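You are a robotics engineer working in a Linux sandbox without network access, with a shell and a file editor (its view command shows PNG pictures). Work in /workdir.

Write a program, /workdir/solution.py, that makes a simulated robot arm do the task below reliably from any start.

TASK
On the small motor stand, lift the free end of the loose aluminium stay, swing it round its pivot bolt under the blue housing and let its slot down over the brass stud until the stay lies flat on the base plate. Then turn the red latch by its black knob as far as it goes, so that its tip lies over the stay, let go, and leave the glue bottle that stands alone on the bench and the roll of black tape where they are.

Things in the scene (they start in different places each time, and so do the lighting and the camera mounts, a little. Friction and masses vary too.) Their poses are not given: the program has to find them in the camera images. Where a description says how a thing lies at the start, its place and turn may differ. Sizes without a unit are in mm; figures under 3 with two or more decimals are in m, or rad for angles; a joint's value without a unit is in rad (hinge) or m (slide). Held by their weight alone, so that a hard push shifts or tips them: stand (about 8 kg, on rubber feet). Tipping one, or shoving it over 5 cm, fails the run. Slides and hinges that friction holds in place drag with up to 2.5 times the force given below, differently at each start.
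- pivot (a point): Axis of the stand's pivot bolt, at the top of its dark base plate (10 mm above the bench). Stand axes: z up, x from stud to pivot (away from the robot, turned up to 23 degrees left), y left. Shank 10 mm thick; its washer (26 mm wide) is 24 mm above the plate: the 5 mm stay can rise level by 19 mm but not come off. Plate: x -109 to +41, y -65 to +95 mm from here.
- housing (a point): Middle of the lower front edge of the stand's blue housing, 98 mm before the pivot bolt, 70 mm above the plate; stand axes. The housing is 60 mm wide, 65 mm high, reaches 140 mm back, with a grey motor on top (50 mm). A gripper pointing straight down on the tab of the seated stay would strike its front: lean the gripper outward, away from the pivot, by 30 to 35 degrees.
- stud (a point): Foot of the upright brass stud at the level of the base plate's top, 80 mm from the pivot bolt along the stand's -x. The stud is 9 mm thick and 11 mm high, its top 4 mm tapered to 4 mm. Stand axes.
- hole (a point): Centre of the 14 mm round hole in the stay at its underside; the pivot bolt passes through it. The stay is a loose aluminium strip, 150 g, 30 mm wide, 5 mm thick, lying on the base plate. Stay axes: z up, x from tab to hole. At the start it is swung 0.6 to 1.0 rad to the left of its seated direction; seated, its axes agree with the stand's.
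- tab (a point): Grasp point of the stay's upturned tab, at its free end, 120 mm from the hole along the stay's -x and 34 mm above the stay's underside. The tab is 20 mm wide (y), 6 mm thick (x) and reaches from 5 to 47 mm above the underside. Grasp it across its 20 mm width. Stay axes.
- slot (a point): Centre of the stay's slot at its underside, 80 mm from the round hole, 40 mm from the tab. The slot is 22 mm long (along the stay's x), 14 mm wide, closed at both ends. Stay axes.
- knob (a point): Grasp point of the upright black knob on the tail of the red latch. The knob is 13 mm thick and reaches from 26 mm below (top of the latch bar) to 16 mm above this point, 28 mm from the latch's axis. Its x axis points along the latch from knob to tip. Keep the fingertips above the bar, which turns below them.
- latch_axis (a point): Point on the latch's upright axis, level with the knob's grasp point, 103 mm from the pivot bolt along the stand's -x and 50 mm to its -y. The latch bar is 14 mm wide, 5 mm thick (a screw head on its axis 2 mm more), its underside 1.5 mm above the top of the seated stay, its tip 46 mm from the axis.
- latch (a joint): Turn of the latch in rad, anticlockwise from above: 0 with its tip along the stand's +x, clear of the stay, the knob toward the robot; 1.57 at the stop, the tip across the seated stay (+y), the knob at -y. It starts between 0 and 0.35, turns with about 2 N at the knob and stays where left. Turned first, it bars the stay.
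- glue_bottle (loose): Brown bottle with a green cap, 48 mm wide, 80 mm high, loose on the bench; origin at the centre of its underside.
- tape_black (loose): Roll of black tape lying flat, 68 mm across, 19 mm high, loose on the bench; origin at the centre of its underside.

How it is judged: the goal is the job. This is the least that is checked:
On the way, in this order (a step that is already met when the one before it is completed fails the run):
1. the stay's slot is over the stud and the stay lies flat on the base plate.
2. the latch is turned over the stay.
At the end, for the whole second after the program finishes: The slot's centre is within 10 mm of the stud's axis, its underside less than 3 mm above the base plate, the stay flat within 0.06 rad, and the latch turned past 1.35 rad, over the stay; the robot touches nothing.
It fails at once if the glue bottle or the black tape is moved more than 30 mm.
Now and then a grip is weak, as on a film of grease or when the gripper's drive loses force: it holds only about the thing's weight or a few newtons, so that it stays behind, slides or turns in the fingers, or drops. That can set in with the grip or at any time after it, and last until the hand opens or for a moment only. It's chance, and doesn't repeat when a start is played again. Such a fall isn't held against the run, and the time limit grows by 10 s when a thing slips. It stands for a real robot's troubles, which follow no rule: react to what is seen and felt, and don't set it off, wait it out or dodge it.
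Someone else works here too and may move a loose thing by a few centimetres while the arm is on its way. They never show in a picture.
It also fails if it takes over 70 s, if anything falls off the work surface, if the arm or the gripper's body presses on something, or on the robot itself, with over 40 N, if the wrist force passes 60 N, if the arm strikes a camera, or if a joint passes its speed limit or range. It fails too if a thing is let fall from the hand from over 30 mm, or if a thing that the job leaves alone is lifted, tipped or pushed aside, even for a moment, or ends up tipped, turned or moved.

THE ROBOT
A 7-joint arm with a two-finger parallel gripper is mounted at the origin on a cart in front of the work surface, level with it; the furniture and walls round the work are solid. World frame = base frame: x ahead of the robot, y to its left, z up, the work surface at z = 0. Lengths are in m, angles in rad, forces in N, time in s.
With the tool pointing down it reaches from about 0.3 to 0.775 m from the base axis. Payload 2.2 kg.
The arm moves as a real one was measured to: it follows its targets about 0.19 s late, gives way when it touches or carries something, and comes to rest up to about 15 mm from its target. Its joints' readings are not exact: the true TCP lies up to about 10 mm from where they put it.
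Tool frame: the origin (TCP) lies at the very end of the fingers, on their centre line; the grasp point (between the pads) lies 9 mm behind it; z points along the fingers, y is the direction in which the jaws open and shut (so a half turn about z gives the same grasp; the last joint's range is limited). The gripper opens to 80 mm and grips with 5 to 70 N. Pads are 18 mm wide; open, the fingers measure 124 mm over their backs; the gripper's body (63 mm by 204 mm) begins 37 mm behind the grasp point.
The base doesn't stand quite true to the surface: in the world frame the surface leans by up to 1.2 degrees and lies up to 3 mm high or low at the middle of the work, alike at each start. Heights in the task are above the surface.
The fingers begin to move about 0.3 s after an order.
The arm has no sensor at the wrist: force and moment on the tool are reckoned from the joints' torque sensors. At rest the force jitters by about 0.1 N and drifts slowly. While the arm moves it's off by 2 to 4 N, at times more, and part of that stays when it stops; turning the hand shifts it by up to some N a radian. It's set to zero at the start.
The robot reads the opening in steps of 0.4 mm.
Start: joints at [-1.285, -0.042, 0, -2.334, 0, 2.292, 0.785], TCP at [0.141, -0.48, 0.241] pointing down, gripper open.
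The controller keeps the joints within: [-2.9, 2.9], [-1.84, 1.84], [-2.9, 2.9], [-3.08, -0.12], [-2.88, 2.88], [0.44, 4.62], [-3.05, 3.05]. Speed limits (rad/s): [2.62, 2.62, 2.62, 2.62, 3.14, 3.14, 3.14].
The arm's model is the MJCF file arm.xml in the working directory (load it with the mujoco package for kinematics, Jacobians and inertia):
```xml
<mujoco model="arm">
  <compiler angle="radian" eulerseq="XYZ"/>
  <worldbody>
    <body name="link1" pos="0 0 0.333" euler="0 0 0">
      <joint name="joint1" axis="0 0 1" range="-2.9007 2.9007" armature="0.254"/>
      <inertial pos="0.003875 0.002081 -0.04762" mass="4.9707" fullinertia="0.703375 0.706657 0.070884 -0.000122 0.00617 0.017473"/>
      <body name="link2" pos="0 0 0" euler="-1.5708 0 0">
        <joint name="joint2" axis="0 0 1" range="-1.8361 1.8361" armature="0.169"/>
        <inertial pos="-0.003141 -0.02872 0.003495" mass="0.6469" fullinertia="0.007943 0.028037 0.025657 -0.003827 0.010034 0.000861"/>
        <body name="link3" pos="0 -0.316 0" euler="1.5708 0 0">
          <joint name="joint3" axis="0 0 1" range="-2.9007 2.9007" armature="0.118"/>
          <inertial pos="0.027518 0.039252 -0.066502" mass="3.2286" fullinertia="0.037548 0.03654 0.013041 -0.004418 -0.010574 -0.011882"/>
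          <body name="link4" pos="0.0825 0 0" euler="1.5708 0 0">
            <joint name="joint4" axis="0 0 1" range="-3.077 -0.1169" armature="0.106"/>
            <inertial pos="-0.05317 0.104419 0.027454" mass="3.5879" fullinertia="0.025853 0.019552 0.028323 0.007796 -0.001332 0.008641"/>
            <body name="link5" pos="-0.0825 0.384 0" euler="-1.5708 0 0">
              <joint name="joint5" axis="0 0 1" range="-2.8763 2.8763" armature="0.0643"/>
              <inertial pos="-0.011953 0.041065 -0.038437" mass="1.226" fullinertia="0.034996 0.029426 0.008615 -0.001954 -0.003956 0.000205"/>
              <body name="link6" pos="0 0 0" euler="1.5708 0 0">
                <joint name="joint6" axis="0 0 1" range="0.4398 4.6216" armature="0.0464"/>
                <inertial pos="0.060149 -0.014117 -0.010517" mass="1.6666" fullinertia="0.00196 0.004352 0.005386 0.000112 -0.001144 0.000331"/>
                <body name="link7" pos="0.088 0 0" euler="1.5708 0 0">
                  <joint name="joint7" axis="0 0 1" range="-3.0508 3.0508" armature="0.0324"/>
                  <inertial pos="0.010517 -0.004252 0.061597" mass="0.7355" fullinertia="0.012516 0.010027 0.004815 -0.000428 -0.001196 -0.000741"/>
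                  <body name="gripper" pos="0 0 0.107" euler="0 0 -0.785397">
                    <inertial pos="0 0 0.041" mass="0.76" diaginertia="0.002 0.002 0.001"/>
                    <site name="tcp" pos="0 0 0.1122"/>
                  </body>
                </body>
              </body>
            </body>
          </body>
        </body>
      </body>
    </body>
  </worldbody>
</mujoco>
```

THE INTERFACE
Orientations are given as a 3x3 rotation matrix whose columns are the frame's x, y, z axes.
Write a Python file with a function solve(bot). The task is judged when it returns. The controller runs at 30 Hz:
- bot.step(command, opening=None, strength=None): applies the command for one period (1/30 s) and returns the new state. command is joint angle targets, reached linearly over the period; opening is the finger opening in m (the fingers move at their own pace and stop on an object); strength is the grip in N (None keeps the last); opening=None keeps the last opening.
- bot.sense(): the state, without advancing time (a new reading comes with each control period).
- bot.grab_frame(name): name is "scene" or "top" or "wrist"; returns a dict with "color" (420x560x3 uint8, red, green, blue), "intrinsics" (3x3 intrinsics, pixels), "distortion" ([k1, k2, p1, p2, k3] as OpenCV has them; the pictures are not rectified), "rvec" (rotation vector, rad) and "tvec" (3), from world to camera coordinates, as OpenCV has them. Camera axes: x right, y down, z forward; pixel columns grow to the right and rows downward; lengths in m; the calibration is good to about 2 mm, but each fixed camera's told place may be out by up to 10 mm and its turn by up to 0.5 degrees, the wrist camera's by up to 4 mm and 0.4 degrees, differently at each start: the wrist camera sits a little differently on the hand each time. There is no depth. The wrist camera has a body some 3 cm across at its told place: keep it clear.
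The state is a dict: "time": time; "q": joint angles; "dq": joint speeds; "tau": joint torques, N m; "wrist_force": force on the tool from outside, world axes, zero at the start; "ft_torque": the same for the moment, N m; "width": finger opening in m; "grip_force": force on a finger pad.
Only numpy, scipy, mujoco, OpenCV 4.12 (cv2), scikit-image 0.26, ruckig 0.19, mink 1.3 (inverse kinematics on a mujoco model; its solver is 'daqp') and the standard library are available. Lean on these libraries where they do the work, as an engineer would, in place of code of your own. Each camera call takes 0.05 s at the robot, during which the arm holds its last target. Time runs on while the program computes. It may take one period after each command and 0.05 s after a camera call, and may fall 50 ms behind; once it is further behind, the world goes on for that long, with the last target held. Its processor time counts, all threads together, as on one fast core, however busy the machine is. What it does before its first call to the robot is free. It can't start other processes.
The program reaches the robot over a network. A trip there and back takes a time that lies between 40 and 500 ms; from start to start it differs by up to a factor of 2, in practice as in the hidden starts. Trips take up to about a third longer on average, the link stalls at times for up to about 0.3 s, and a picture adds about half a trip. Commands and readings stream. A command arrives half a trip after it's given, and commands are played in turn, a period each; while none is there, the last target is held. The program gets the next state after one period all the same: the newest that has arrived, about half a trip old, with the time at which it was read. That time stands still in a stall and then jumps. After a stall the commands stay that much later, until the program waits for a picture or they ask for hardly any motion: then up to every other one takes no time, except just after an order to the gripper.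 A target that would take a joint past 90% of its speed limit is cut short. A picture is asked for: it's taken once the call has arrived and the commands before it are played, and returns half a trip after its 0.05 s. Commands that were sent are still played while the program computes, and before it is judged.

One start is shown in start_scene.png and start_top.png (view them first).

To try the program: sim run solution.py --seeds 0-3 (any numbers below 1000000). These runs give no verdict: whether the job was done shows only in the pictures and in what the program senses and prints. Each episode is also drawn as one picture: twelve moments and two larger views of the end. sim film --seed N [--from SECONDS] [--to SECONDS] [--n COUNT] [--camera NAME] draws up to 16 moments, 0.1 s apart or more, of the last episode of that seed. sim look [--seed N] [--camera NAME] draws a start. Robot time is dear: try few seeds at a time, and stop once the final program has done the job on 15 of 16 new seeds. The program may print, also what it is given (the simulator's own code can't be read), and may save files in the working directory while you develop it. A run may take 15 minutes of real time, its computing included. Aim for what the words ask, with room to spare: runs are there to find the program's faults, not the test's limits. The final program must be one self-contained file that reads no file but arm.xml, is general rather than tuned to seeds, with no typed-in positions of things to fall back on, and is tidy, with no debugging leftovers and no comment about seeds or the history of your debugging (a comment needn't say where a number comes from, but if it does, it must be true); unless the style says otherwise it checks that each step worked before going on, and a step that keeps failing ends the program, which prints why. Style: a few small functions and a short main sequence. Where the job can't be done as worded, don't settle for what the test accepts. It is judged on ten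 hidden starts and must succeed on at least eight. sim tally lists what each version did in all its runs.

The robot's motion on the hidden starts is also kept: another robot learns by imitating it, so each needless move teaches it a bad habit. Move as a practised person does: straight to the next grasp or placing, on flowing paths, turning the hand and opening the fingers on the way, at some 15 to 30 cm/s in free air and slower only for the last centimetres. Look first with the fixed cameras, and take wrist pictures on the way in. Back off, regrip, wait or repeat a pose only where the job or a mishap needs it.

```bash
cd /workdir; ls -la; sim --help; nproc; python -V
```

View /workdir/start_scene.png

View /workdir/start_top.png

```text
total 596
drwxr-xr-x  3 agent agent   4096 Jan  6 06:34 .
drwxr-xr-x 23 root  root    4096 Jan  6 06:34 ..
-rw-r--r--  1 agent agent   2539 Jan  1  1970 arm.xml
drwxr-xr-x  2 agent agent   4096 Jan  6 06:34 pics
-rw-r--r--  1 agent agent 303388 Jan  1  1970 start_scene.png
-rw-r--r--  1 agent agent 285954 Jan  1  1970 start_top.png
usage: sim [-h] {run,look,film,tally} ...

positional arguments:
  {run,look,film,tally}

options:
  -h, --help            show this help message and exit
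4
Python 3.13.15
```

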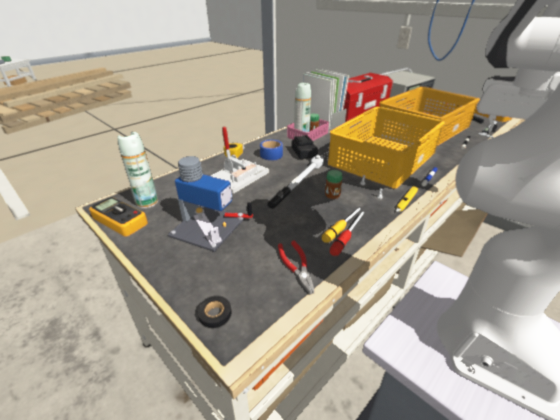

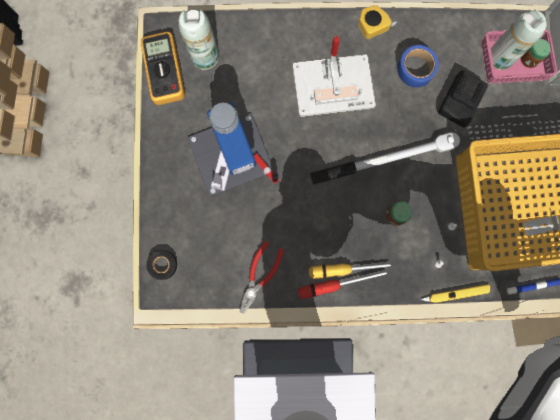

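```bash
cd /workdir; for c in run look film tally; do sim $c --help; done; ls pics; python -c "
import cv2
a=cv2.imread('start_top.png')[80:220,160:310];b=cv2.imread('start_scene.png')[140:280,140:290]
cv2.imwrite('z.png',cv2.resize(cv2.hconcat([a,b]),None,fx=5,fy=5,interpolation=cv2.INTER_CUBIC))"; pip list 2>/dev/null
```

View /workdir/z.png

```text
usage: sim run [-h] [--seeds SEEDS] [--film] program

positional arguments:
  program

options:
  -h, --help     show this help message and exit
  --seeds SEEDS
  --film
usage: sim look [-h] [--seed SEED] [--camera CAMERA]

options:
  -h, --help       show this help message and exit
  --seed SEED
  --camera CAMERA
usage: sim film [-h] [--seed SEED] [--from START] [--to STOP] [--n N]
                [--camera CAMERA]

options:
  -h, --help       show this help message and exit
  --seed SEED
  --from START
  --to STOP
  --n N
  --camera CAMERA
usage: sim tally [-h] [program]

positional arguments:
  program

options:
  -h, --help  show this help message and exit
```

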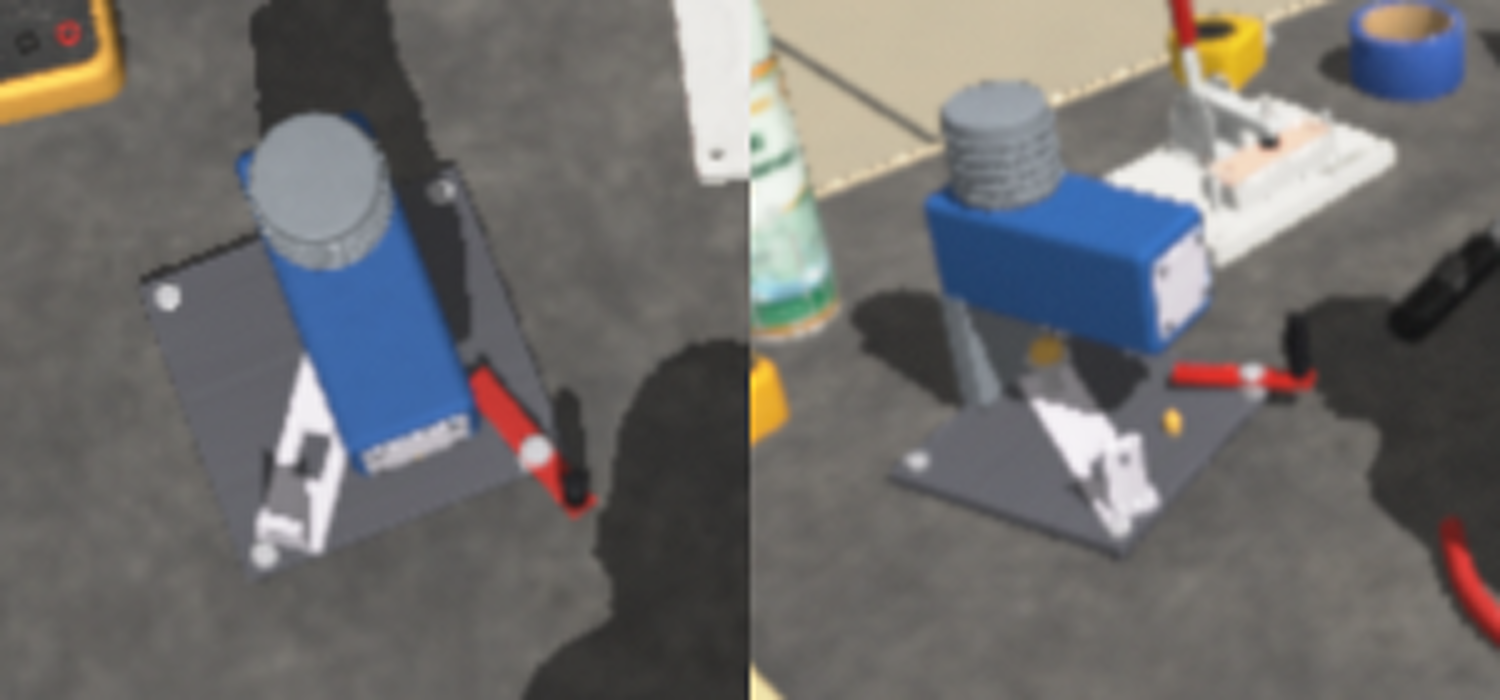

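```bash
cd /workdir; mkdir -p data; cat > grab.py <<'E'
import pickle, numpy as np, time, os
def solve(bot):
    s=bot.sense()
    fr={n:bot.grab_frame(n) for n in("top","scene","wrist")}
    s2=bot.sense()
    print(s, s2['time'])
    for n,f in fr.items(): print(n,{k:v for k,v in f.items() if k!='color'})
    k=len(os.listdir('/workdir/data'))
    pickle.dump((s,fr),open(f'/workdir/data/start{k}.pkl','wb'))
E
sim run grab.py --seeds 0-0; ls data pics; for s in 1 2 3; do sim look --seed $s --camera top; done
```

```text
seed 0: ran (1.87 s)
  peaks (forces smoothed over 0.04 s; joint_speed as a share of its limit): {'wrist_N': 0.06, 'joint_speed': 0.0}
  printed:
    {'time': 0.0, 'q': array([-1.28510214e+00, -4.19316841e-02,  1.04214611e-04, -2.33754098e+00,
           -7.75335303e-08,  2.29248771e+00,  7.85404031e-01]), 'dq': array([-0.00233067, -0.00086929, -0.00201249, -0.0001163 ,  0.00108516,
            0.00413928,  0.00032032]), 'tau': array([  0.16563534, -27.22010266,   0.13270078,  21.1141428 ,
             0.46329327,   2.39498292,   0.04386154]), 'wrist_force': array([0., 0., 0.]), 'ft_torque': array([-0.00184689, -0.00119464, -0.00277802]), 'grip_force': 0.0, 'width': 0.08034} 0.525
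    top {'intrinsics': array([[606.53223657,   0.        , 281.82149417],
           [  0.        , 606.53223657, 204.96645756],
           [  0.        ,   0.        ,   1.        ]]), 'distortion': array([-0.17220526,  0.        ,  0.        ,  0.        ,  0.        ]), 'rvec': array([ 2.17705827, -2.17636595,  0.11558076]), 'tvec': array([0.04442708, 0.53787617, 1.34000598])}
    scene {'intrinsics': array([[324.15153842,   0.        , 277.48417254],
           [  0.        , 324.15153842, 207.69897416],
           [  0.        ,   0.        ,   1.        ]]), 'distortion': array([0.00894362, 0.        , 0.        , 0.        , 0.        ]), 'rvec': array([ 0.90870969, -2.33244371,  1.22221062]), 'tvec': array([0.37224743, 0.24217065, 0.59717195])}
    wrist {'intrinsics': array([[296.23481941,   0.        , 281.9541129 ],
           [  0.        , 296.23481941, 205.76443122],
           [  0.        ,   0.        ,   1.        ]]), 'distortion': array([-0.0221433,  0.       ,  0.       ,  0.       ,  0.       ]), 'rvec': array([-0.43458128,  3.01041831,  0.55005583]), 'tvec': array([-0.00547631,  0.42077729,  0.51244077])}
1 run
data:
start0.pkl

pics:
picture: /workdir/pics/look_1.png
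picture: /workdir/pics/look_2.png
picture: /workdir/pics/look_3.png
```

```bash
cd /workdir; for s in 4 5 6; do sim look --seed $s; done; ls pics; python -c "
import cv2,pickle
s,fr=pickle.load(open('data/start0.pkl','rb'))
im=[cv2.imread(f'pics/look_{i}.png') for i in range(1,7)]
print([i.shape for i in im])
cv2.imwrite('z.png',cv2.hconcat([f['color'][...,::-1] for f in fr.values()]))
cv2.imwrite('z2.png',cv2.vconcat([cv2.hconcat(im[:3]),cv2.hconcat(im[3:])]))
"
```

View /workdir/z.png

View /workdir/z2.png

```text
picture: /workdir/pics/look_4.png
picture: /workdir/pics/look_5.png
picture: /workdir/pics/look_6.png
look_1.png
look_2.png
look_3.png
look_4.png
look_5.png
look_6.png
[(420, 560, 3), (420, 560, 3), (420, 560, 3), (420, 560, 3), (420, 560, 3), (420, 560, 3)]
```

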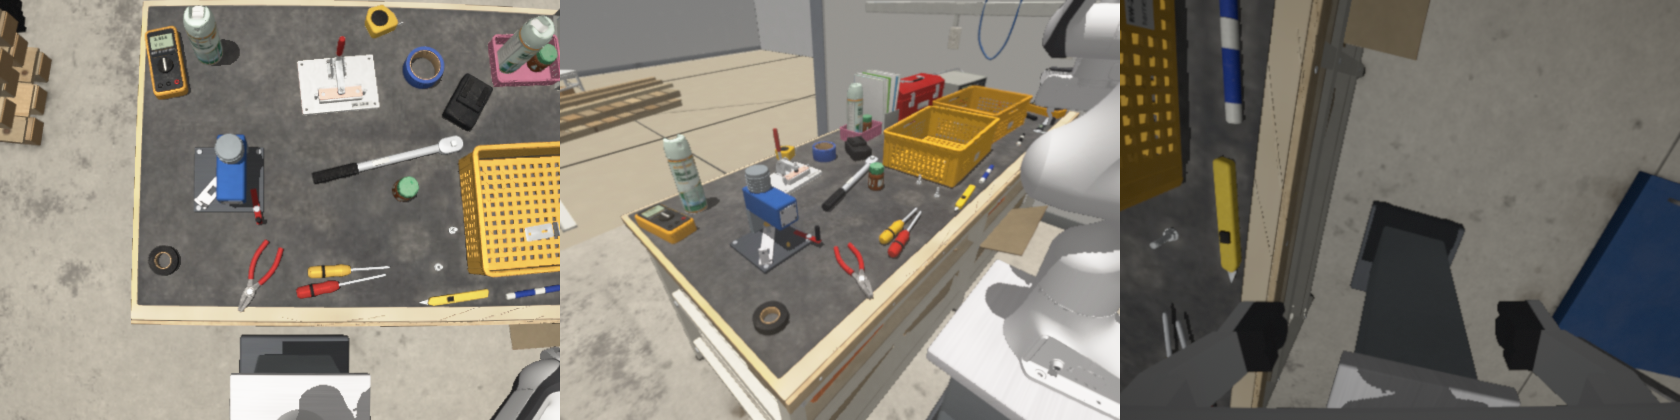

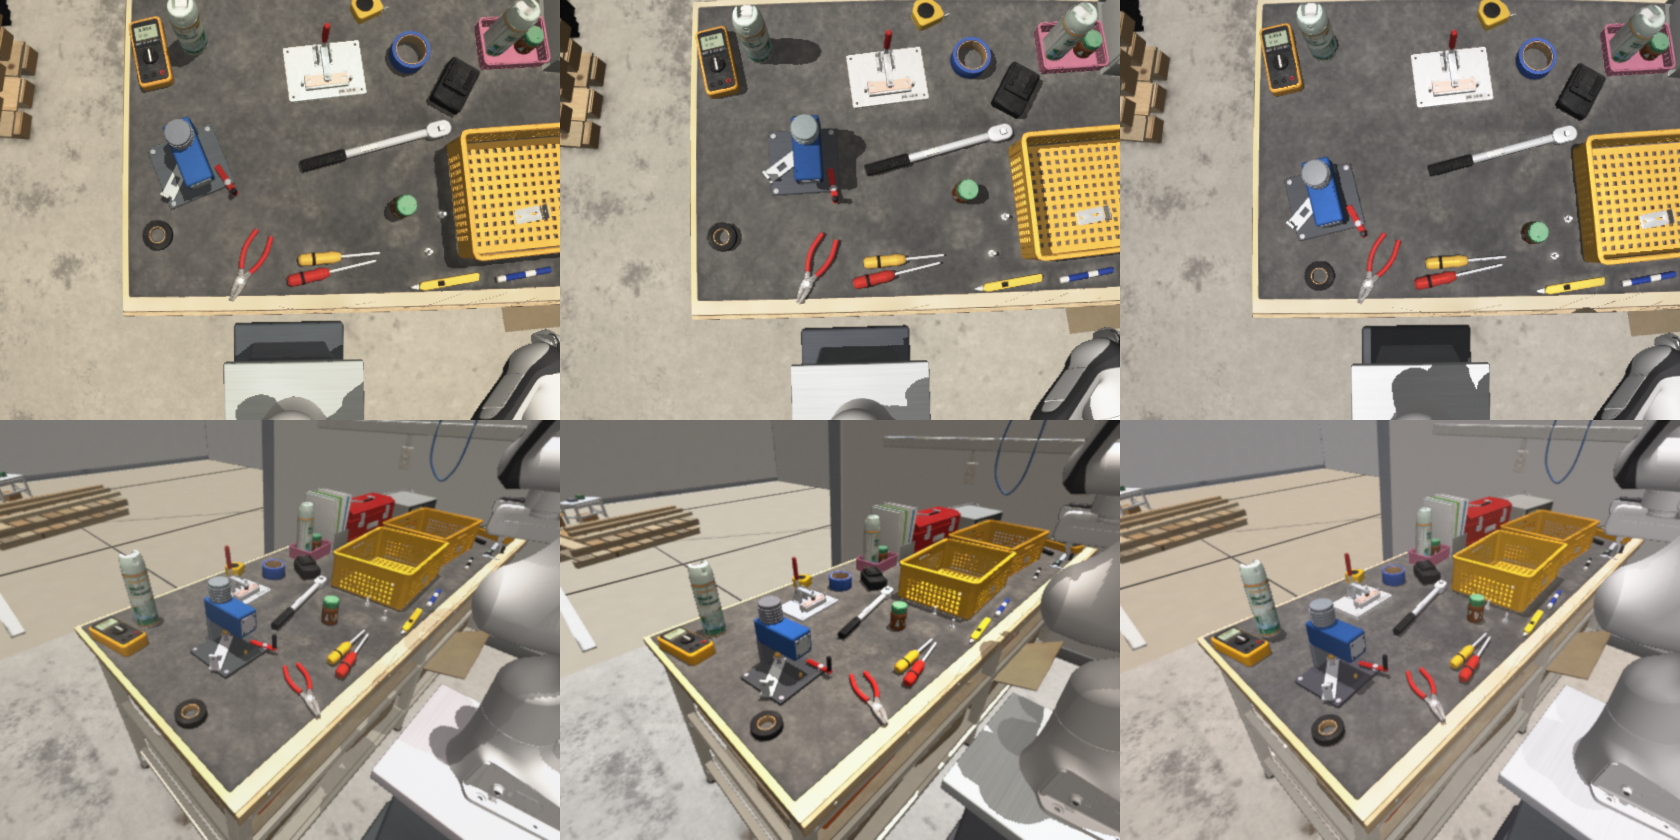

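```bash
cd /workdir; cat > k.py <<'E'
import mujoco,numpy as np,cv2,pickle
np.set_printoptions(precision=4,suppress=True,linewidth=150)
m=mujoco.MjModel.from_xml_path('arm.xml');d=mujoco.MjData(m)
def fk(q):
    d.qpos[:]=q;mujoco.mj_kinematics(m,d);T=np.eye(4);T[:3,:3]=d.site_xmat[0].reshape(3,3);T[:3,3]=d.site_xpos[0];return T
def cam(f):
    T=np.eye(4);T[:3,:3]=cv2.Rodrigues(f['rvec'])[0];T[:3,3]=f['tvec'];return np.linalg.inv(T)
def bp(f,uv,z):
    r=cv2.undistortPoints(np.array([[uv]],float),f['intrinsics'],f['distortion'])[0,0];T=cam(f);r=T[:3,:3]@[*r,1];return T[:3,3]+r*(z-T[2,3])/r[2]
if __name__=='__main__':
    s,fr=pickle.load(open('data/start0.pkl','rb'))
    print(fk(s['q']));
    for n in fr: print(n,cam(fr[n]))
    print(np.linalg.inv(fk(s['q']))@cam(fr['wrist']))
    for uv,z in [((230,195),.145),((205,203),.05),((260,218),.05),((163,260),.02),((408,187),.08),((465,150),.12),((480,270),.12)]: print(bp(fr['top'],uv,z))
E
python k.py
```

```text
[[ 0.2819 -0.9594 -0.0009  0.1406]
 [-0.9594 -0.2819  0.003  -0.4784]
 [-0.0031 -0.     -1.      0.2399]
 [ 0.      0.      0.      1.    ]]
top [[-0.0002 -0.9954  0.0961  0.4066]
 [-1.     -0.0008 -0.0098  0.058 ]
 [ 0.0099 -0.0961 -0.9953  1.385 ]
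 [ 0.      0.      0.      1.    ]]
scene [[-0.7312 -0.3763  0.5691  0.0235]
 [-0.6821  0.4209 -0.598   0.5091]
 [-0.0145 -0.8254 -0.5644  0.5423]
 [ 0.      0.      0.      1.    ]]
wrist [[-0.9592 -0.2647 -0.0993  0.157 ]
 [-0.2827  0.8972  0.3393 -0.5529]
 [-0.0007  0.3535 -0.9354  0.3306]
 [ 0.      0.      0.      1.    ]]
[[ 0.0008 -0.9365 -0.3506  0.0758]
 [ 1.      0.001  -0.0004  0.0053]
 [ 0.0007 -0.3506  0.9365 -0.0909]
 [ 0.      0.      0.      1.    ]]
[0.5469 0.1524 0.145 ]
[0.5398 0.215  0.05  ]
[0.5066 0.093  0.05  ]
[0.4135 0.3126 0.02  ]
[ 0.5724 -0.2311  0.08  ]
[ 0.6483 -0.35    0.12  ]
[ 0.3902 -0.3757  0.12  ]
```

```bash
cd /workdir; cat > ikstudy.py <<'E'
from k import *
import mink,time
from scipy.spatial.transform import Rotation as Ro
cfg=mink.Configuration(m)
ft=mink.FrameTask('tcp','site',1.,.3,lm_damping=1e-3)
pt=mink.PostureTask(m,cost=1e-2)
lim=[mink.ConfigurationLimit(m,min_distance_from_limits=.1)]
def ik(T,q,n=60):
    cfg.update(q);ft.set_target(mink.SE3.from_matrix(T))
    for i in range(n):
        pt.set_target(cfg.q)
        cfg.integrate_inplace(mink.solve_ik(cfg,[ft,pt],1,'daqp',limits=lim),1)
    return cfg.q.copy(),np.linalg.norm(ft.compute_error(cfg))
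def pose(p,h,lean):
    T=np.eye(4);T[:3,:3]=(Ro.from_euler('z',h)*Ro.from_euler('y',np.pi-lean)).as_matrix();T[:3,3]=p;return T
for piv,yaw in[((.62,.15),0),((.58,.25),.4),((.68,.12),.4),((.58,.12),.4)]:
  for q3 in (-.6,0,.6):
    print(piv,yaw,q3)
    q=np.array([.3-q3,0,q3,-2.3,0,2.5,-1.5])
    Rz=Ro.from_euler('z',yaw).as_matrix()
    for p,h in[((-.12*np.cos(.9),.12*np.sin(.9),.04),-.9),((-.12,0,.04),0),((-.131,-.05,.045),0),((-.123,-.07,.045),.6),((-.11,-.077,.045),1.0),((-.103,-.078,.045),1.3)]:
        t=time.time();q,e=ik(pose(Rz@p+[*piv,0],yaw+h,.58),q);print('  ',h,q,round(e,4),round(time.time()-t,3))
E
python ikstudy.py
```

```text
(0.62, 0.15) 0 -0.6
   -0.9 [ 1.0308  0.6922 -0.5219 -2.04   -0.544   2.6317 -0.3553] 0.0 0.011
   0 [ 1.2001  0.8394 -0.9533 -2.4941 -0.6363  3.7102 -1.0874] 0.0 0.009
   0 [ 1.1456  0.8609 -1.0029 -2.5606 -0.6649  3.827  -1.1422] 0.0 0.009
   0.6 [ 0.8807  1.0439 -1.0181 -2.3523 -1.0074  4.2618 -1.4701] 0.0 0.009
   1.0 [ 0.7246  1.1497 -1.0119 -2.095  -1.235   4.4388 -1.6386] 0.0 0.009
   1.3 [ 0.6113  1.1901 -0.9725 -1.8805 -1.4163  4.5091 -1.7543] 0.0 0.01
(0.62, 0.15) 0 0
   -0.9 [ 0.5798  0.6175 -0.0574 -1.996  -0.9528  2.458  -0.1175] 0.0 0.01
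   0 [ 0.4498  0.4889 -0.1994 -2.198  -2.5054  3.0244  0.4325] 0.0 0.009
   0 [ 0.287   0.4329 -0.1164 -2.2652 -2.704   3.0045  0.53  ] 0.0 0.009
   0.6 [-0.7756  0.6999  0.7149 -2.1802 -2.7379  3.1403 -0.4967] 0.0 0.009
   1.0 [-0.6986  0.8179  0.6125 -1.9468 -2.7524  3.4669 -0.8642] 0.0 0.009
   1.3 [-0.5626  0.8952  0.4975 -1.7408 -2.7747  3.7222 -1.0626] 0.0 0.009
(0.62, 0.15) 0 0.6
   -0.9 [ 0.0531  0.7022  0.5227 -1.9631 -1.2872  2.1972  0.0151] 0.0 0.009
   0 [-0.2298  0.5054  0.4341 -2.2922 -2.2427  2.8119 -0.0706] 0.0 0.01
   0 [-0.3327  0.4577  0.4328 -2.3416 -2.4031  2.8595  0.0138] 0.0 0.009
   0.6 [-0.8578  0.7387  0.754  -2.2147 -2.5386  3.1064 -0.763 ] 0.0 0.009
   1.0 [-0.6768  0.8038  0.5664 -1.961  -2.633   3.4725 -0.982 ] 0.0 0.009
   1.3 [-0.5532  0.8909  0.4825 -1.7428 -2.7522  3.7246 -1.0814] 0.0 0.009
(0.58, 0.25) 0.4 -0.6
   -0.9 [ 1.3852  0.6869 -0.7301 -2.2418 -0.5715  2.9143 -0.4908] 0.0 0.009
   0 [ 1.2675  0.9422 -1.0002 -2.4727 -0.7809  3.9707 -1.2119] 0.0 0.009
   0 [ 1.1645  0.9711 -1.0305 -2.4783 -0.831   4.0633 -1.2628] 0.0 0.011
   0.6 [ 0.9115  1.1468 -1.0354 -2.1728 -1.1528  4.4142 -1.571 ] 0.0 0.013
   1.0 [ 0.7326  1.188  -0.9699 -1.8738 -1.409   4.4982 -1.7311] 0.0 0.012
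   1.3 [ 0.5972  1.2008 -0.8706 -1.6242 -1.6339  4.5216 -1.8127] 0.0 0.013
(0.58, 0.25) 0.4 0
   -0.9 [ 1.3038  0.6495 -0.6623 -2.225  -0.7199  2.8786 -0.3863] 0.0 0.013
   0 [ 1.0613  0.7332 -0.7616 -2.5289 -0.6107  3.8304 -1.5482] 0.0 0.012
   0 [ 0.9489  0.7366 -0.7922 -2.5355 -0.7111  3.8934 -1.5781] 0.0 0.009
   0.6 [ 0.6371  0.8488 -0.7369 -2.2127 -1.3057  4.1068 -1.7285] 0.0 0.009
   1.0 [ 0.5246  0.9808 -0.7074 -1.8791 -1.6187  4.2601 -1.7499] 0.0 0.009
   1.3 [ 0.4779  1.0942 -0.6977 -1.6168 -1.7864  4.3928 -1.788 ] 0.0 0.009
(0.58, 0.25) 0.4 0.6
   -0.9 [ 1.4009  0.695  -0.7422 -2.2452 -0.5379  2.9207 -0.515 ] 0.0 0.009
   0 [ 1.2926  0.9791 -1.0293 -2.4642 -0.7967  3.9961 -1.166 ] 0.0 0.009
   0 [ 1.1893  1.0107 -1.0581 -2.4702 -0.8394  4.0916 -1.2207] 0.0 0.01
   0.6 [ 0.9068  1.1392 -1.0299 -2.1738 -1.1567  4.4073 -1.5751] 0.0 0.009
   1.0 [ 0.7323  1.1875 -0.9694 -1.8738 -1.4094  4.4977 -1.7312] 0.0 0.009
   1.3 [ 0.5972  1.2008 -0.8706 -1.6242 -1.6339  4.5216 -1.8127] 0.0 0.01
(0.68, 0.12) 0.4 -0.6
   -0.9 [ 1.1421  0.7981 -0.7624 -2.2259 -0.1526  3.1383 -1.0766] 0.0 0.009
   0 [ 0.5211  0.7901 -0.6497 -2.2089 -1.0279  3.8216 -1.4899] 0.0 0.009
   0 [ 0.4043  0.8073 -0.6566 -2.1422 -1.149   3.8568 -1.4575] 0.0 0.009
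   0.6 [ 0.1418  1.0015 -0.5524 -1.6284 -1.7123  4.125  -1.4553] 0.0 0.009
   1.0 [ 0.054   1.2503 -0.5522 -1.0938 -1.9232  4.3942 -1.427 ] 0.0 0.009
   1.3 [-0.1607  1.4562 -0.1082 -0.5286 -2.4705  4.5216 -1.2958] 0.0304 0.01
(0.68, 0.12) 0.4 0
   -0.9 [ 1.1112  0.7799 -0.7587 -2.2169 -0.3286  3.1307 -0.9341] 0.0 0.009
   0 [ 0.6689  0.8999 -0.8189 -2.175  -1.0505  3.936  -1.3443] 0.0 0.009
   0 [ 0.5591  0.9249 -0.8345 -2.1122 -1.1347  3.9866 -1.3364] 0.0 0.009
   0.6 [ 0.3099  1.1166 -0.7843 -1.6321 -1.5287  4.2841 -1.4678] 0.0 0.009
   1.0 [ 0.158   1.3233 -0.7639 -1.1076 -1.7201  4.4946 -1.4647] 0.0 0.009
   1.3 [-0.2122  1.3847  0.0338 -0.6554 -2.6102  4.4506 -1.2895] 0.04 0.009
(0.68, 0.12) 0.4 0.6
   -0.9 [ 1.0218  0.7345 -0.7162 -2.1797 -0.6894  3.0917 -0.6481] 0.0 0.009
   0 [ 0.7955  1.0414 -0.9718 -2.1427 -1.0395  4.0659 -1.2061] 0.0 0.009
   0 [ 0.6832  1.0693 -0.9879 -2.0837 -1.0951  4.1235 -1.22  ] 0.0 0.009
   0.6 [ 0.4251  1.2465 -0.9634 -1.6249 -1.3769  4.4266 -1.4436] 0.0 0.009
   1.0 [ 0.1818  1.3459 -0.8162 -1.1094 -1.6693  4.5216 -1.4695] 0.0 0.009
   1.3 [-0.1607  1.4562 -0.1082 -0.5286 -2.4705  4.5216 -1.2958] 0.0304 0.009
(0.58, 0.12) 0.4 -0.6
   -0.9 [ 1.4647  0.7706 -0.7924 -2.4918  0.5595  3.232  -1.5471] 0.0 0.009
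   0 [ 0.1436  0.5407 -0.1535 -2.6595 -0.4601  3.8027 -2.2706] 0.0 0.01
   0 [-0.0169  0.5339 -0.1639 -2.6198 -0.6523  3.774  -2.2423] 0.0 0.009
   0.6 [-0.3678  0.6936 -0.0043 -2.1066 -1.8881  3.7454 -1.7388] 0.0 0.009
   1.0 [-0.2502  0.8636 -0.0789 -1.7272 -2.2535  4.0105 -1.6186] 0.0 0.009
   1.3 [-0.1852  0.9929 -0.1042 -1.4701 -2.4126  4.2031 -1.6567] 0.0 0.009
(0.58, 0.12) 0.4 0
   -0.9 [ 1.5688  0.8821 -0.8148 -2.3877  1.2113  3.1218 -2.0752] 0.0 0.009
   0 [ 0.0065  0.5317 -0.0029 -2.6721 -0.3649  3.7799 -2.3942] 0.0 0.01
   0 [-0.1607  0.5226 -0.0085 -2.6381 -0.5582  3.74   -2.3681] 0.0 0.009
   0.6 [-0.5794  0.7173  0.23   -2.0671 -2.1092  3.6382 -1.5794] 0.0 0.009
   1.0 [-0.3487  0.866   0.0492 -1.7097 -2.3719  3.9651 -1.5378] 0.0 0.009
   1.3 [-0.2679  0.9929  0.0186 -1.4561 -2.5255  4.1683 -1.5857] 0.0 0.009
(0.58, 0.12) 0.4 0.6
   -0.9 [ 0.8491  0.6911 -0.115  -2.15    1.7875  3.6311 -2.9508] 0.0 0.009
   0 [ 2.6739 -0.5968 -2.5997 -2.6918  0.0624  3.7479 -2.9025] 0.0 0.009
   0 [ 2.5034 -0.5788 -2.5959 -2.6822 -0.0891  3.6741 -2.9075] 0.0 0.009
   0.6 [ 1.8092 -0.9475 -2.2092 -2.432  -1.0863  2.9921 -2.918 ] 0.0 0.009
   1.0 [ 1.548  -0.6496 -2.4405 -2.1053 -0.8215  2.9978 -2.9508] 1.3435 0.009
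   1.3 [ 2.6398 -1.0025 -2.8007 -1.4975 -2.7763  4.0623 -1.443 ] 0.0528 0.009
```

```bash
cd /workdir; cat > ik2.py <<'E'
from k import *
from scipy.spatial.transform import Rotation as Ro
from scipy.optimize import least_squares
def pose(p,h,lean):
    T=np.eye(4);T[:3,:3]=(Ro.from_euler('z',h)*Ro.from_euler('y',np.pi-lean)).as_matrix();T[:3,3]=p;return T
def err(q,T):
    F=fk(q);return np.r_[F[:3,3]-T[:3,3],.3*Ro.from_matrix(F[:3,:3]@T[:3,:3].T).as_rotvec()]
W=np.array([1.5,1.5,1.5,1.5,.7,.7,.5])
q0=np.array([-1.285,-0.042,0,-2.334,0,2.292,0.785])
L2=.3
for piv,yaw,sw in[((.62,.15),0,1.),((.58,.25),.4,.6),((.68,.12),.4,.8),((.58,.12),.4,.8),((.68,.25),0,1)]:
  Rz=Ro.from_euler('z',yaw).as_matrix()
  ks=[((-.12*np.cos(s),.12*np.sin(s),.04),-s,.58) for s in (sw,sw/2,0)]+[((-.103-.028*np.cos(a),-.05-.028*np.sin(a),.045),a,L2) for a in (0,.5,1,1.57)]
  Ts=[pose(Rz@p+[*piv,0],yaw+h,l) for p,h,l in ks]
  for q5 in (0,-1.2):
    def f(x):
        Q=x.reshape(-1,7);return np.r_[np.concatenate([100*err(q,T) for q,T in zip(Q,Ts)]),(np.diff(Q,axis=0)*W).ravel(),.3*W*(Q[0]-q0)]
    r=least_squares(f,np.tile([.3,.5,0,-2.2,q5,2.8,-1.5-q5],7),bounds=(np.tile(m.jnt_range[:,0]+.15,7),np.tile(m.jnt_range[:,1]-.15,7)),max_nfev=60)
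    print(piv,yaw,q5,r.cost);print(r.x.reshape(-1,7).round(2))
E
python ik2.py
```

```text
(0.62, 0.15) 0 0 6.8449240573276295
[[ 1.19  0.81 -0.68 -1.97 -0.21  2.59 -0.51]
 [ 1.33  0.76 -0.84 -2.35 -0.27  3.14 -0.87]
 [ 0.91  0.63 -0.56 -2.55 -0.08  3.63 -1.74]
 [ 0.4   0.41 -0.21 -2.55 -0.17  3.25 -1.97]
 [-0.2   0.43  0.26 -2.53 -0.39  3.22 -2.45]
 [-0.69  0.57  0.65 -2.44 -0.6   3.02 -2.9 ]
 [-0.07  0.82  0.04 -1.62 -2.73  3.89 -1.14]]
(0.62, 0.15) 0 -1.2 2.047034717168384
[[ 0.16  0.71  0.43 -1.89 -1.16  2.18  0.02]
 [ 0.06  0.53  0.36 -2.21 -1.59  2.54 -0.06]
 [-0.04  0.48  0.25 -2.27 -2.27  2.88  0.03]
 [-0.03  0.43  0.06 -2.39 -1.35  3.11 -0.98]
 [ 0.2   0.57 -0.23 -2.08 -2.25  3.49 -0.53]
 [ 0.14  0.68 -0.24 -1.92 -2.3   3.7  -0.98]
 [ 0.14  0.84 -0.25 -1.65 -2.45  3.96 -1.34]]
(0.58, 0.25) 0.4 0 8.5262669502572
[[ 1.48  0.74 -0.7  -2.43  0.48  3.31 -1.66]
 [ 1.07  0.61 -0.45 -2.55  0.21  3.6  -1.91]
 [ 0.59  0.56 -0.21 -2.59 -0.15  3.73 -2.16]
 [ 0.17  0.41  0.06 -2.53 -0.35  3.24 -2.19]
 [-0.46  0.52  0.55 -2.45 -0.68  3.09 -2.58]
 [-0.93  0.87  0.98 -2.3  -1.07  2.69 -2.9 ]
 [ 0.12  0.92 -0.03 -1.46 -2.73  4.03 -1.36]]
(0.58, 0.25) 0.4 -1.2 1.3403860932762077
[[ 0.1   0.51  0.44 -2.28 -1.77  2.59 -0.05]
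 [ 0.06  0.48  0.35 -2.31 -2.17  2.8  -0.01]
 [ 0.04  0.49  0.28 -2.22 -2.73  3.    0.21]
 [ 0.32  0.57 -0.11 -2.01 -2.73  3.43  0.24]
 [ 0.15  0.63 -0.06 -1.94 -2.52  3.57 -0.56]
 [ 0.12  0.75 -0.06 -1.75 -2.57  3.79 -1.  ]
 [ 0.14  0.92 -0.06 -1.45 -2.71  4.05 -1.37]]
(0.68, 0.12) 0.4 0 8.685535243540295
[[ 1.11  0.78 -0.72 -2.28  0.06  3.25 -1.38]
 [ 0.63  0.65 -0.4  -2.4  -0.09  3.56 -1.89]
 [-0.02  0.63 -0.02 -2.34 -0.61  3.58 -2.16]
 [-0.44  0.58  0.37 -2.25 -0.52  3.05 -2.39]
 [-0.81  0.75  0.71 -2.15 -0.66  2.83 -2.9 ]
 [-0.11  1.07 -0.04 -1.14 -2.73  4.1  -0.99]
 [-0.05  1.39 -0.14 -0.57 -2.73  4.47 -1.4 ]]
(0.68, 0.12) 0.4 -1.2 4.247419327637519
[[ 0.18  0.57  0.1  -2.11 -1.61  2.75 -0.19]
 [ 0.16  0.57 -0.04 -2.06 -2.3   3.06  0.06]
 [ 0.38  0.73 -0.5  -2.22 -1.03  3.73 -1.58]
 [ 0.4   0.86 -0.65 -1.74 -2.01  3.8  -0.55]
 [ 0.25  0.96 -0.57 -1.53 -2.11  3.99 -0.94]
 [ 0.13  1.13 -0.49 -1.16 -2.27  4.21 -1.21]
 [ 0.03  1.37 -0.4  -0.65 -2.46  4.47 -1.49]]
(0.58, 0.12) 0.4 0 1.8238605932779275
[[ 1.42  0.75 -0.96 -2.56 -0.39  3.36 -0.86]
 [ 1.26  0.88 -1.01 -2.63 -0.59  3.84 -1.12]
 [ 1.    1.05 -1.04 -2.51 -0.85  4.23 -1.39]
 [ 0.89  1.06 -1.16 -2.26 -1.4   4.13 -1.02]
 [ 0.75  1.11 -1.11 -2.1  -1.51  4.28 -1.43]
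 [ 0.62  1.17 -1.07 -1.87 -1.67  4.38 -1.76]
 [ 0.52  1.24 -1.01 -1.57 -1.86  4.47 -2.07]]
(0.58, 0.12) 0.4 -1.2 3.702758089558956
[[ 0.32  0.41  0.03 -2.37 -1.79  2.74  0.1 ]
 [ 0.32  0.4  -0.1  -2.35 -2.59  2.95  0.46]
 [ 0.53  0.64 -0.58 -2.6  -0.72  3.91 -1.9 ]
 [ 0.53  0.66 -0.76 -2.28 -1.64  3.71 -1.07]
 [ 0.46  0.79 -0.77 -2.09 -1.79  3.93 -1.39]
 [ 0.4   0.93 -0.76 -1.84 -1.95  4.13 -1.66]
 [ 0.36  1.08 -0.75 -1.54 -2.11  4.31 -1.96]]
(0.68, 0.25) 0 0 7.787385191427954
[[ 0.96  0.97 -0.42 -1.46 -0.31  2.28 -0.44]
 [ 1.09  0.78 -0.57 -1.96 -0.51  2.84 -0.67]
 [ 1.02  0.74 -0.59 -2.24 -0.22  3.38 -1.47]
 [ 0.41  0.53 -0.1  -2.24 -0.49  3.04 -1.55]
 [-0.21  0.6   0.41 -2.2  -0.88  3.   -1.89]
 [-0.75  0.93  0.93 -2.11 -1.16  2.67 -2.4 ]
 [-0.99  1.54  1.34 -1.99 -1.51  2.04 -2.9 ]]
(0.68, 0.25) 0 -1.2 3.8451509744935497
[[ 0.25  1.01  0.55 -1.4  -1.17  1.93 -0.09]
 [ 0.07  0.78  0.55 -1.86 -1.47  2.32 -0.23]
 [-0.11  0.68  0.49 -2.05 -1.87  2.71 -0.38]
 [-0.21  0.62  0.49 -2.15 -1.21  2.8  -1.06]
 [-0.26  0.63  0.45 -2.19 -1.    2.97 -1.8 ]
 [ 0.18  0.85 -0.01 -1.51 -2.73  3.75 -0.36]
 [ 0.17  1.05 -0.03 -1.17 -2.73  4.05 -0.89]]
```

```bash
cd /workdir; cat > ik3.py <<'E'
from k import *
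import mink
from scipy.spatial.transform import Rotation as Ro
def pose(p,h,lean):
    T=np.eye(4);T[:3,:3]=(Ro.from_euler('z',h)*Ro.from_euler('y',np.pi-lean)).as_matrix();T[:3,3]=p;return T
cfg=mink.Configuration(m)
ft=mink.FrameTask('tcp','site',1.,.3)
lim=[mink.ConfigurationLimit(m,min_distance_from_limits=.08)]
def run(cost,qn,damp,ratio,L2,verbose=False):
  pt=mink.PostureTask(m,cost=np.array(cost)*1e-3);pt.set_target(np.array(qn))
  dt=mink.DampingTask(m,cost=np.array(damp)*1e-3)
  out=[]
  rng=np.random.default_rng(0)
  for it in range(30):
    piv=rng.uniform([.57,.11],[.70,.28]);yaw=rng.uniform(0,.4);sw=rng.uniform(.6,1)
    Rz=Ro.from_euler('z',yaw).as_matrix()
    ks=[((-.12*np.cos(s),.12*np.sin(s),.04),-s,.58) for s in np.linspace(sw,0,30)]
    ks+=[((-.12-.011*u,-.05*u,.045),0,.58+(L2-.58)*u) for u in np.linspace(0,1,20)]
    ks+=[((-.103-.028*np.cos(a),-.05-.028*np.sin(a),.045),a*ratio,L2) for a in np.linspace(0,1.57,40)]
    cfg.update(np.array(qn));Q=[];E=[]
    for i,(p,h,l) in enumerate(ks):
        ft.set_target(mink.SE3.from_matrix(pose(Rz@p+[*piv,0],yaw+h,l)))
        for j in range(100 if i==0 else 2): cfg.integrate_inplace(mink.solve_ik(cfg,[ft,pt,dt],1,'daqp',limits=lim),1)
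        Q.append(cfg.q.copy());E.append(np.linalg.norm(ft.compute_error(cfg)))
    Q=np.array(Q);D=abs(np.diff(Q,axis=0))
    out.append([D[:29,:4].sum(),D[29:49,:4].sum(),D[49:,:4].sum(),D[:,4:].sum(),D[:29].max()*30,D[29:49].max()*30,D[49:].max()*30,max(E)*1e3,Q[:,3].max(),abs(Q[:,4:]).max(0)[0],Q[:,5].max(),Q[:,6].min()*-1])
    if verbose and it<4: print(piv,yaw,sw);print(Q[[0,15,29,49,70,89]])
  out=np.array(out);print(cost,qn[4],damp,ratio,L2);print('  ',out.mean(0).round(2));print('  ',out.max(0).round(2))
for q5 in (-1.2,-1.6,-2.):
    run([0,0,0,0,30,0,0],[.2,.6,.2,-2.1,q5,2.6,-.3],[10]*7,.65,.3)
run([0,0,3,0,3,0,0],[.2,.6,.2,-2.1,-1.6,2.6,-.3],[20,20,20,20,10,10,10],.65,.3,True)
run([0,0,2,0,2,0,0],[.2,.6,.2,-2.1,-1.8,2.6,-.3],[30,30,30,30,10,10,10],.65,.3)
run([0,0,3,0,3,0,0],[.2,.6,.2,-2.1,-1.6,2.6,-.3],[20,20,20,20,10,10,10],.65,.45)
run([0,0,3,0,3,0,0],[.2,.6,.2,-2.1,-1.6,2.6,-.3],[20,20,20,20,10,10,10],1,.3)
E
python ik3.py
```

```text
[0, 0, 0, 0, 30, 0, 0] -1.2 [10, 10, 10, 10, 10, 10, 10] 0.65 0.3
   [ 3.43  1.76  1.16  5.2   3.1   2.97  1.02  5.51 -1.62  1.42  4.54  1.31]
   [ 4.73  2.21  1.56  5.95  4.06  3.44  1.18  8.17 -1.09  1.57  4.54  1.66]
[0, 0, 0, 0, 30, 0, 0] -1.6 [10, 10, 10, 10, 10, 10, 10] 0.65 0.3
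   [ 6.2   3.02  1.83  7.03  5.58  4.36  1.42 20.05 -2.01  2.16  3.1   2.73]
   [  7.28   3.52   2.76   7.68   6.89   5.08   2.36 127.78  -1.72   2.32   3.21   2.97]
[0, 0, 0, 0, 30, 0, 0] -2.0 [10, 10, 10, 10, 10, 10, 10] 0.65 0.3
   [ 2.54  2.09  0.54  5.54  2.1   3.86  1.12 11.33 -2.03  2.19  2.71  2.74]
   [ 3.35  2.62  0.74  6.08  2.84  4.69  1.27 82.46 -1.75  2.35  2.78  2.97]
[0.6528 0.1559] 0.016389409574477876 0.6066110542114116
[[ 0.1826  0.5988  0.2669 -2.0691 -1.4097  2.5149 -0.134 ]
 [ 0.1197  0.5347  0.1985 -2.1765 -1.7723  2.7464 -0.1302]
 [ 0.0225  0.5323  0.1756 -2.162  -2.2301  2.9376 -0.0324]
 [-0.13    0.4788  0.1858 -2.3279 -1.1363  3.0456 -1.2289]
 [-0.5405  0.5728  0.5137 -2.3304 -0.9703  3.0384 -2.0687]
 [-0.8794  0.7917  0.848  -2.2275 -0.9054  2.787  -2.7667]]
[0.6757 0.2652] 0.24265431030687196 0.8917986243935994
[[ 0.2775  0.8042  0.4011 -1.7364 -1.2515  2.2682 -0.2026]
 [ 0.1747  0.6545  0.3141 -2.0035 -1.6151  2.6543 -0.3024]
 [ 0.0751  0.6448  0.2217 -1.9952 -2.1135  3.0051 -0.3025]
 [-0.123   0.5947  0.3382 -2.1658 -0.9786  2.9551 -1.5197]
 [-0.4953  0.735   0.6583 -2.1302 -0.9173  2.8737 -2.2678]
 [-0.7022  0.9531  0.9029 -1.9963 -0.8887  2.6139 -2.912 ]]
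[0.6407 0.269 ] 0.3263414216486129 0.6010954000680592
[[ 0.3089  0.6038  0.2419 -2.064  -1.5292  2.6208 -0.2041]
 [ 0.241   0.5674  0.1722 -2.1164 -1.9147  2.8569 -0.1815]
 [ 0.084   0.5976  0.2244 -2.0539 -2.3804  3.0332 -0.0883]
 [-0.1039  0.5433  0.2959 -2.2595 -0.9908  3.0299 -1.5797]
 [-0.5352  0.6963  0.672  -2.2169 -0.9119  2.9114 -2.3538]
 [-0.7635  0.9394  0.9366 -2.0764 -0.9165  2.6149 -2.9688]]
[0.6815 0.1157] 0.29186217857197766 0.6702622482410235
[[ 0.0941  0.5708  0.1697 -2.1112 -1.668   2.7372 -0.1921]
 [-0.0234  0.568   0.1446 -2.0966 -2.1927  2.9734 -0.09  ]
 [-0.3722  0.6591  0.3912 -2.0023 -2.6077  3.115  -0.1665]
 [-0.545   0.602   0.4563 -2.2335 -0.9348  3.0002 -1.9283]
 [-0.9167  0.809   0.8063 -2.1458 -0.8943  2.7833 -2.6581]
 [-1.2685  1.6458  1.402  -1.9544 -1.5478  1.9399 -2.9708]]
[0, 0, 3, 0, 3, 0, 0] -1.6 [20, 20, 20, 20, 10, 10, 10] 0.65 0.3
   [ 0.87  0.79  2.2   7.28  1.59  3.72  2.17 10.41 -2.02  2.47  3.16  2.9 ]
   [  1.43   1.68   3.42   9.43   3.64   7.55   5.42 166.87  -1.74   2.8    3.29   2.97]
[0, 0, 2, 0, 2, 0, 0] -1.8 [30, 30, 30, 30, 10, 10, 10] 0.65 0.3
   [ 0.81  0.8   1.97  7.73  1.87  4.03  1.84  2.24 -1.91  2.51  3.31  2.71]
   [ 1.43  1.9   3.14 10.03  3.76  8.05  3.84 13.79 -0.98  2.8   4.21  2.97]
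[0, 0, 3, 0, 3, 0, 0] -1.6 [20, 20, 20, 20, 10, 10, 10] 0.65 0.45
   [ 0.87  0.34  2.36  6.12  1.59  1.28  3.19 16.69 -1.83  2.48  3.62  1.9 ]
   [  1.43   0.7    3.92   9.3    3.64   3.12   6.8  143.75  -1.47   2.8    4.01   2.97]
[0, 0, 3, 0, 3, 0, 0] -1.6 [20, 20, 20, 20, 10, 10, 10] 1 0.3
   [   0.87    0.79   12.31   14.68    1.59    3.72   47.84 2480.17   -1.43    2.48    3.46    2.97]
   [   1.43    1.68   25.46   31.13    3.64    7.55  135.62 3730.08   -0.2     2.8     4.54    2.97]
```

```bash
cd /workdir; sed -i '/^for q5 in/,$d' ik3.py; cat > ik4.py <<'E'
from ik3 import *
for q3,qn in ((.4,[.1,.6,.4,-2.1,-1.6,2.4,-.1]),(0,[.4,.6,0,-2.1,-1.2,2.5,-.1]),(-.3,[.7,.6,-.3,-2.1,-.9,2.6,-.3]),(-.6,[1.1,.7,-.6,-2.1,-.6,2.7,-.4]),(-.8,[1.3,.7,-.8,-2.1,-.5,2.7,-.4])):
    run([0,0,10,0,0,0,0],qn,[10]*7,.65,.3,q3==-.6)
for L in (.3,.45):
  for r in (.65,.85):
    run([0,0,3,0,3,0,0],[1.1,.7,-.6,-2.1,-1.,2.7,-.4],[20,20,20,20,10,10,10],r,L)
E
python ik4.py
```

```text
[0, 0, 10, 0, 0, 0, 0] -1.6 [10, 10, 10, 10, 10, 10, 10] 0.65 0.3
   [ 0.73  0.69  1.44  7.02  1.25  2.73  1.9   1.54 -1.87  2.42  3.26  2.55]
   [ 1.03  1.91  2.34  9.29  2.8   6.55  4.42  5.7  -0.95  2.8   4.16  2.97]
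[0, 0, 10, 0, 0, 0, 0] -1.2 [10, 10, 10, 10, 10, 10, 10] 0.65 0.3
   [ 0.9   0.91  1.36  6.14  2.31  2.    1.66  1.33 -1.61  2.64  3.68  1.48]
   [ 1.7   1.3   2.2   8.93  4.09  5.21  3.8   3.32 -0.95  2.8   4.16  2.97]
[0, 0, 10, 0, 0, 0, 0] -0.9 [10, 10, 10, 10, 10, 10, 10] 0.65 0.3
   [ 1.24  0.97  1.01  6.34  2.86  1.57  1.66  1.72 -1.55  2.75  3.89  1.15]
   [ 2.28  1.62  2.04  9.02  4.18  6.4   2.72  5.49 -0.98  2.8   4.21  2.97]
[0.6528 0.1559] 0.016389409574477876 0.6066110542114116
[[ 1.0155  0.6758 -0.6    -2.1416 -0.7841  2.9057 -0.4457]
 [ 0.9025  0.6415 -0.6312 -2.1477 -1.6033  3.127  -0.0232]
 [ 0.6342  0.5982 -0.3621 -2.0261 -2.7751  3.1418  0.7901]
 [ 0.6051  0.6945 -0.571  -1.935  -2.3082  3.5507  0.2257]
 [ 0.4765  0.7369 -0.5877 -1.9466 -1.982   3.7089 -0.6992]
 [ 0.4021  0.8859 -0.5964 -1.7109 -2.0397  3.9499 -1.0848]]
[0.6757 0.2652] 0.24265431030687196 0.8917986243935994
[[ 1.1632  0.8668 -0.6    -1.8245 -0.2868  2.6757 -0.6872]
 [ 1.1174  0.7635 -0.6728 -2.1141 -0.6954  3.1598 -0.7842]
 [ 0.9249  0.7639 -0.6486 -2.2204 -0.703   3.555  -1.3074]
 [ 0.3724  0.541  -0.0515 -2.254  -0.0287  3.0936 -2.2379]
 [-0.0237  0.5743  0.2825 -2.2048  0.0462  3.0151 -2.9708]
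 [-0.6407  0.8917  0.8355 -2.0107 -0.7787  2.6673 -2.9708]]
[0.6407 0.269 ] 0.3263414216486129 0.6010954000680592
[[ 1.1053  0.6849 -0.6    -2.1262 -0.9654  3.0198 -0.453 ]
 [ 0.9157  0.6661 -0.5337 -2.0084 -2.0585  3.1857  0.2427]
 [ 0.4314  0.6008 -0.063  -1.9669 -2.7963  3.1379  0.504 ]
 [ 0.7173  0.7784 -0.6108 -1.8299 -2.1665  3.6515 -0.0631]
 [ 0.5811  0.8552 -0.5918 -1.7334 -2.0423  3.8382 -0.7405]
 [ 0.501   1.0288 -0.597  -1.4285 -2.1027  4.0892 -1.0843]]
[0.6815 0.1157] 0.29186217857197766 0.6702622482410235
[[ 0.8129  0.6629 -0.6    -2.1259 -1.3418  3.1014 -0.2471]
 [ 0.4999  0.6277 -0.3204 -1.9589 -2.717   3.1673  0.6866]
 [-0.2623  0.6417  0.3142 -1.9706 -2.7963  3.1453  0.089 ]
 [ 0.4127  0.8215 -0.6251 -1.7895 -2.0568  3.739  -0.4001]
 [ 0.2805  0.9418 -0.5951 -1.5835 -2.0676  3.9596 -0.8965]
 [ 0.1973  1.1477 -0.5983 -1.1922 -2.1476  4.2233 -1.1768]]
[0, 0, 10, 0, 0, 0, 0] -0.6 [10, 10, 10, 10, 10, 10, 10] 0.65 0.3
   [ 1.91  1.27  1.2   7.67  3.55  2.97  2.03  2.79 -1.63  2.57  3.99  1.41]
   [ 3.06  2.18  3.18 10.62  6.27  7.47  4.73  5.98 -1.02  2.8   4.29  2.97]
[0, 0, 10, 0, 0, 0, 0] -0.5 [10, 10, 10, 10, 10, 10, 10] 0.65 0.3
   [ 1.06  1.2   1.24  6.25  1.45  3.34  1.61  2.11 -1.65  1.81  4.07  1.66]
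   [ 4.    2.09  2.33  8.86  5.84  6.99  5.83 22.86 -1.04  2.8   4.36  2.97]
[0, 0, 3, 0, 3, 0, 0] -1.0 [20, 20, 20, 20, 10, 10, 10] 0.65 0.3
   [ 2.07  1.24  2.27  9.32  4.42  5.99  1.79  5.14 -1.95  2.53  3.43  2.74]
   [ 3.56  1.61  3.45 11.61 11.07  7.85  5.26 45.49 -1.06  2.8   4.51  2.97]
[0, 0, 3, 0, 3, 0, 0] -1.0 [20, 20, 20, 20, 10, 10, 10] 0.85 0.3
   [  2.07   1.24   4.8   11.29   4.42   5.99   8.89 488.18  -1.81   2.54   3.44   2.77]
   [   3.56    1.61   21.06   23.1    11.07    7.85   82.91 3449.79   -0.2     2.8     4.54    2.97]
[0, 0, 3, 0, 3, 0, 0] -1.0 [20, 20, 20, 20, 10, 10, 10] 0.65 0.45
   [ 2.07  0.57  2.7   7.33  4.42  1.52  2.75  7.24 -1.72  2.52  3.99  1.58]
   [  3.56   0.76   4.19  11.37  11.07   3.41   6.13 103.14  -1.08   2.8    4.51   2.97]
[0, 0, 3, 0, 3, 0, 0] -1.0 [20, 20, 20, 20, 10, 10, 10] 0.85 0.45
   [  2.07   0.57   3.85   8.03   4.42   1.52   6.72 118.46  -1.46   2.56   4.21   1.65]
   [   3.56    0.76   24.39   25.94   11.07    3.41  109.52 3328.86   -0.56    2.8     4.54    2.97]
```

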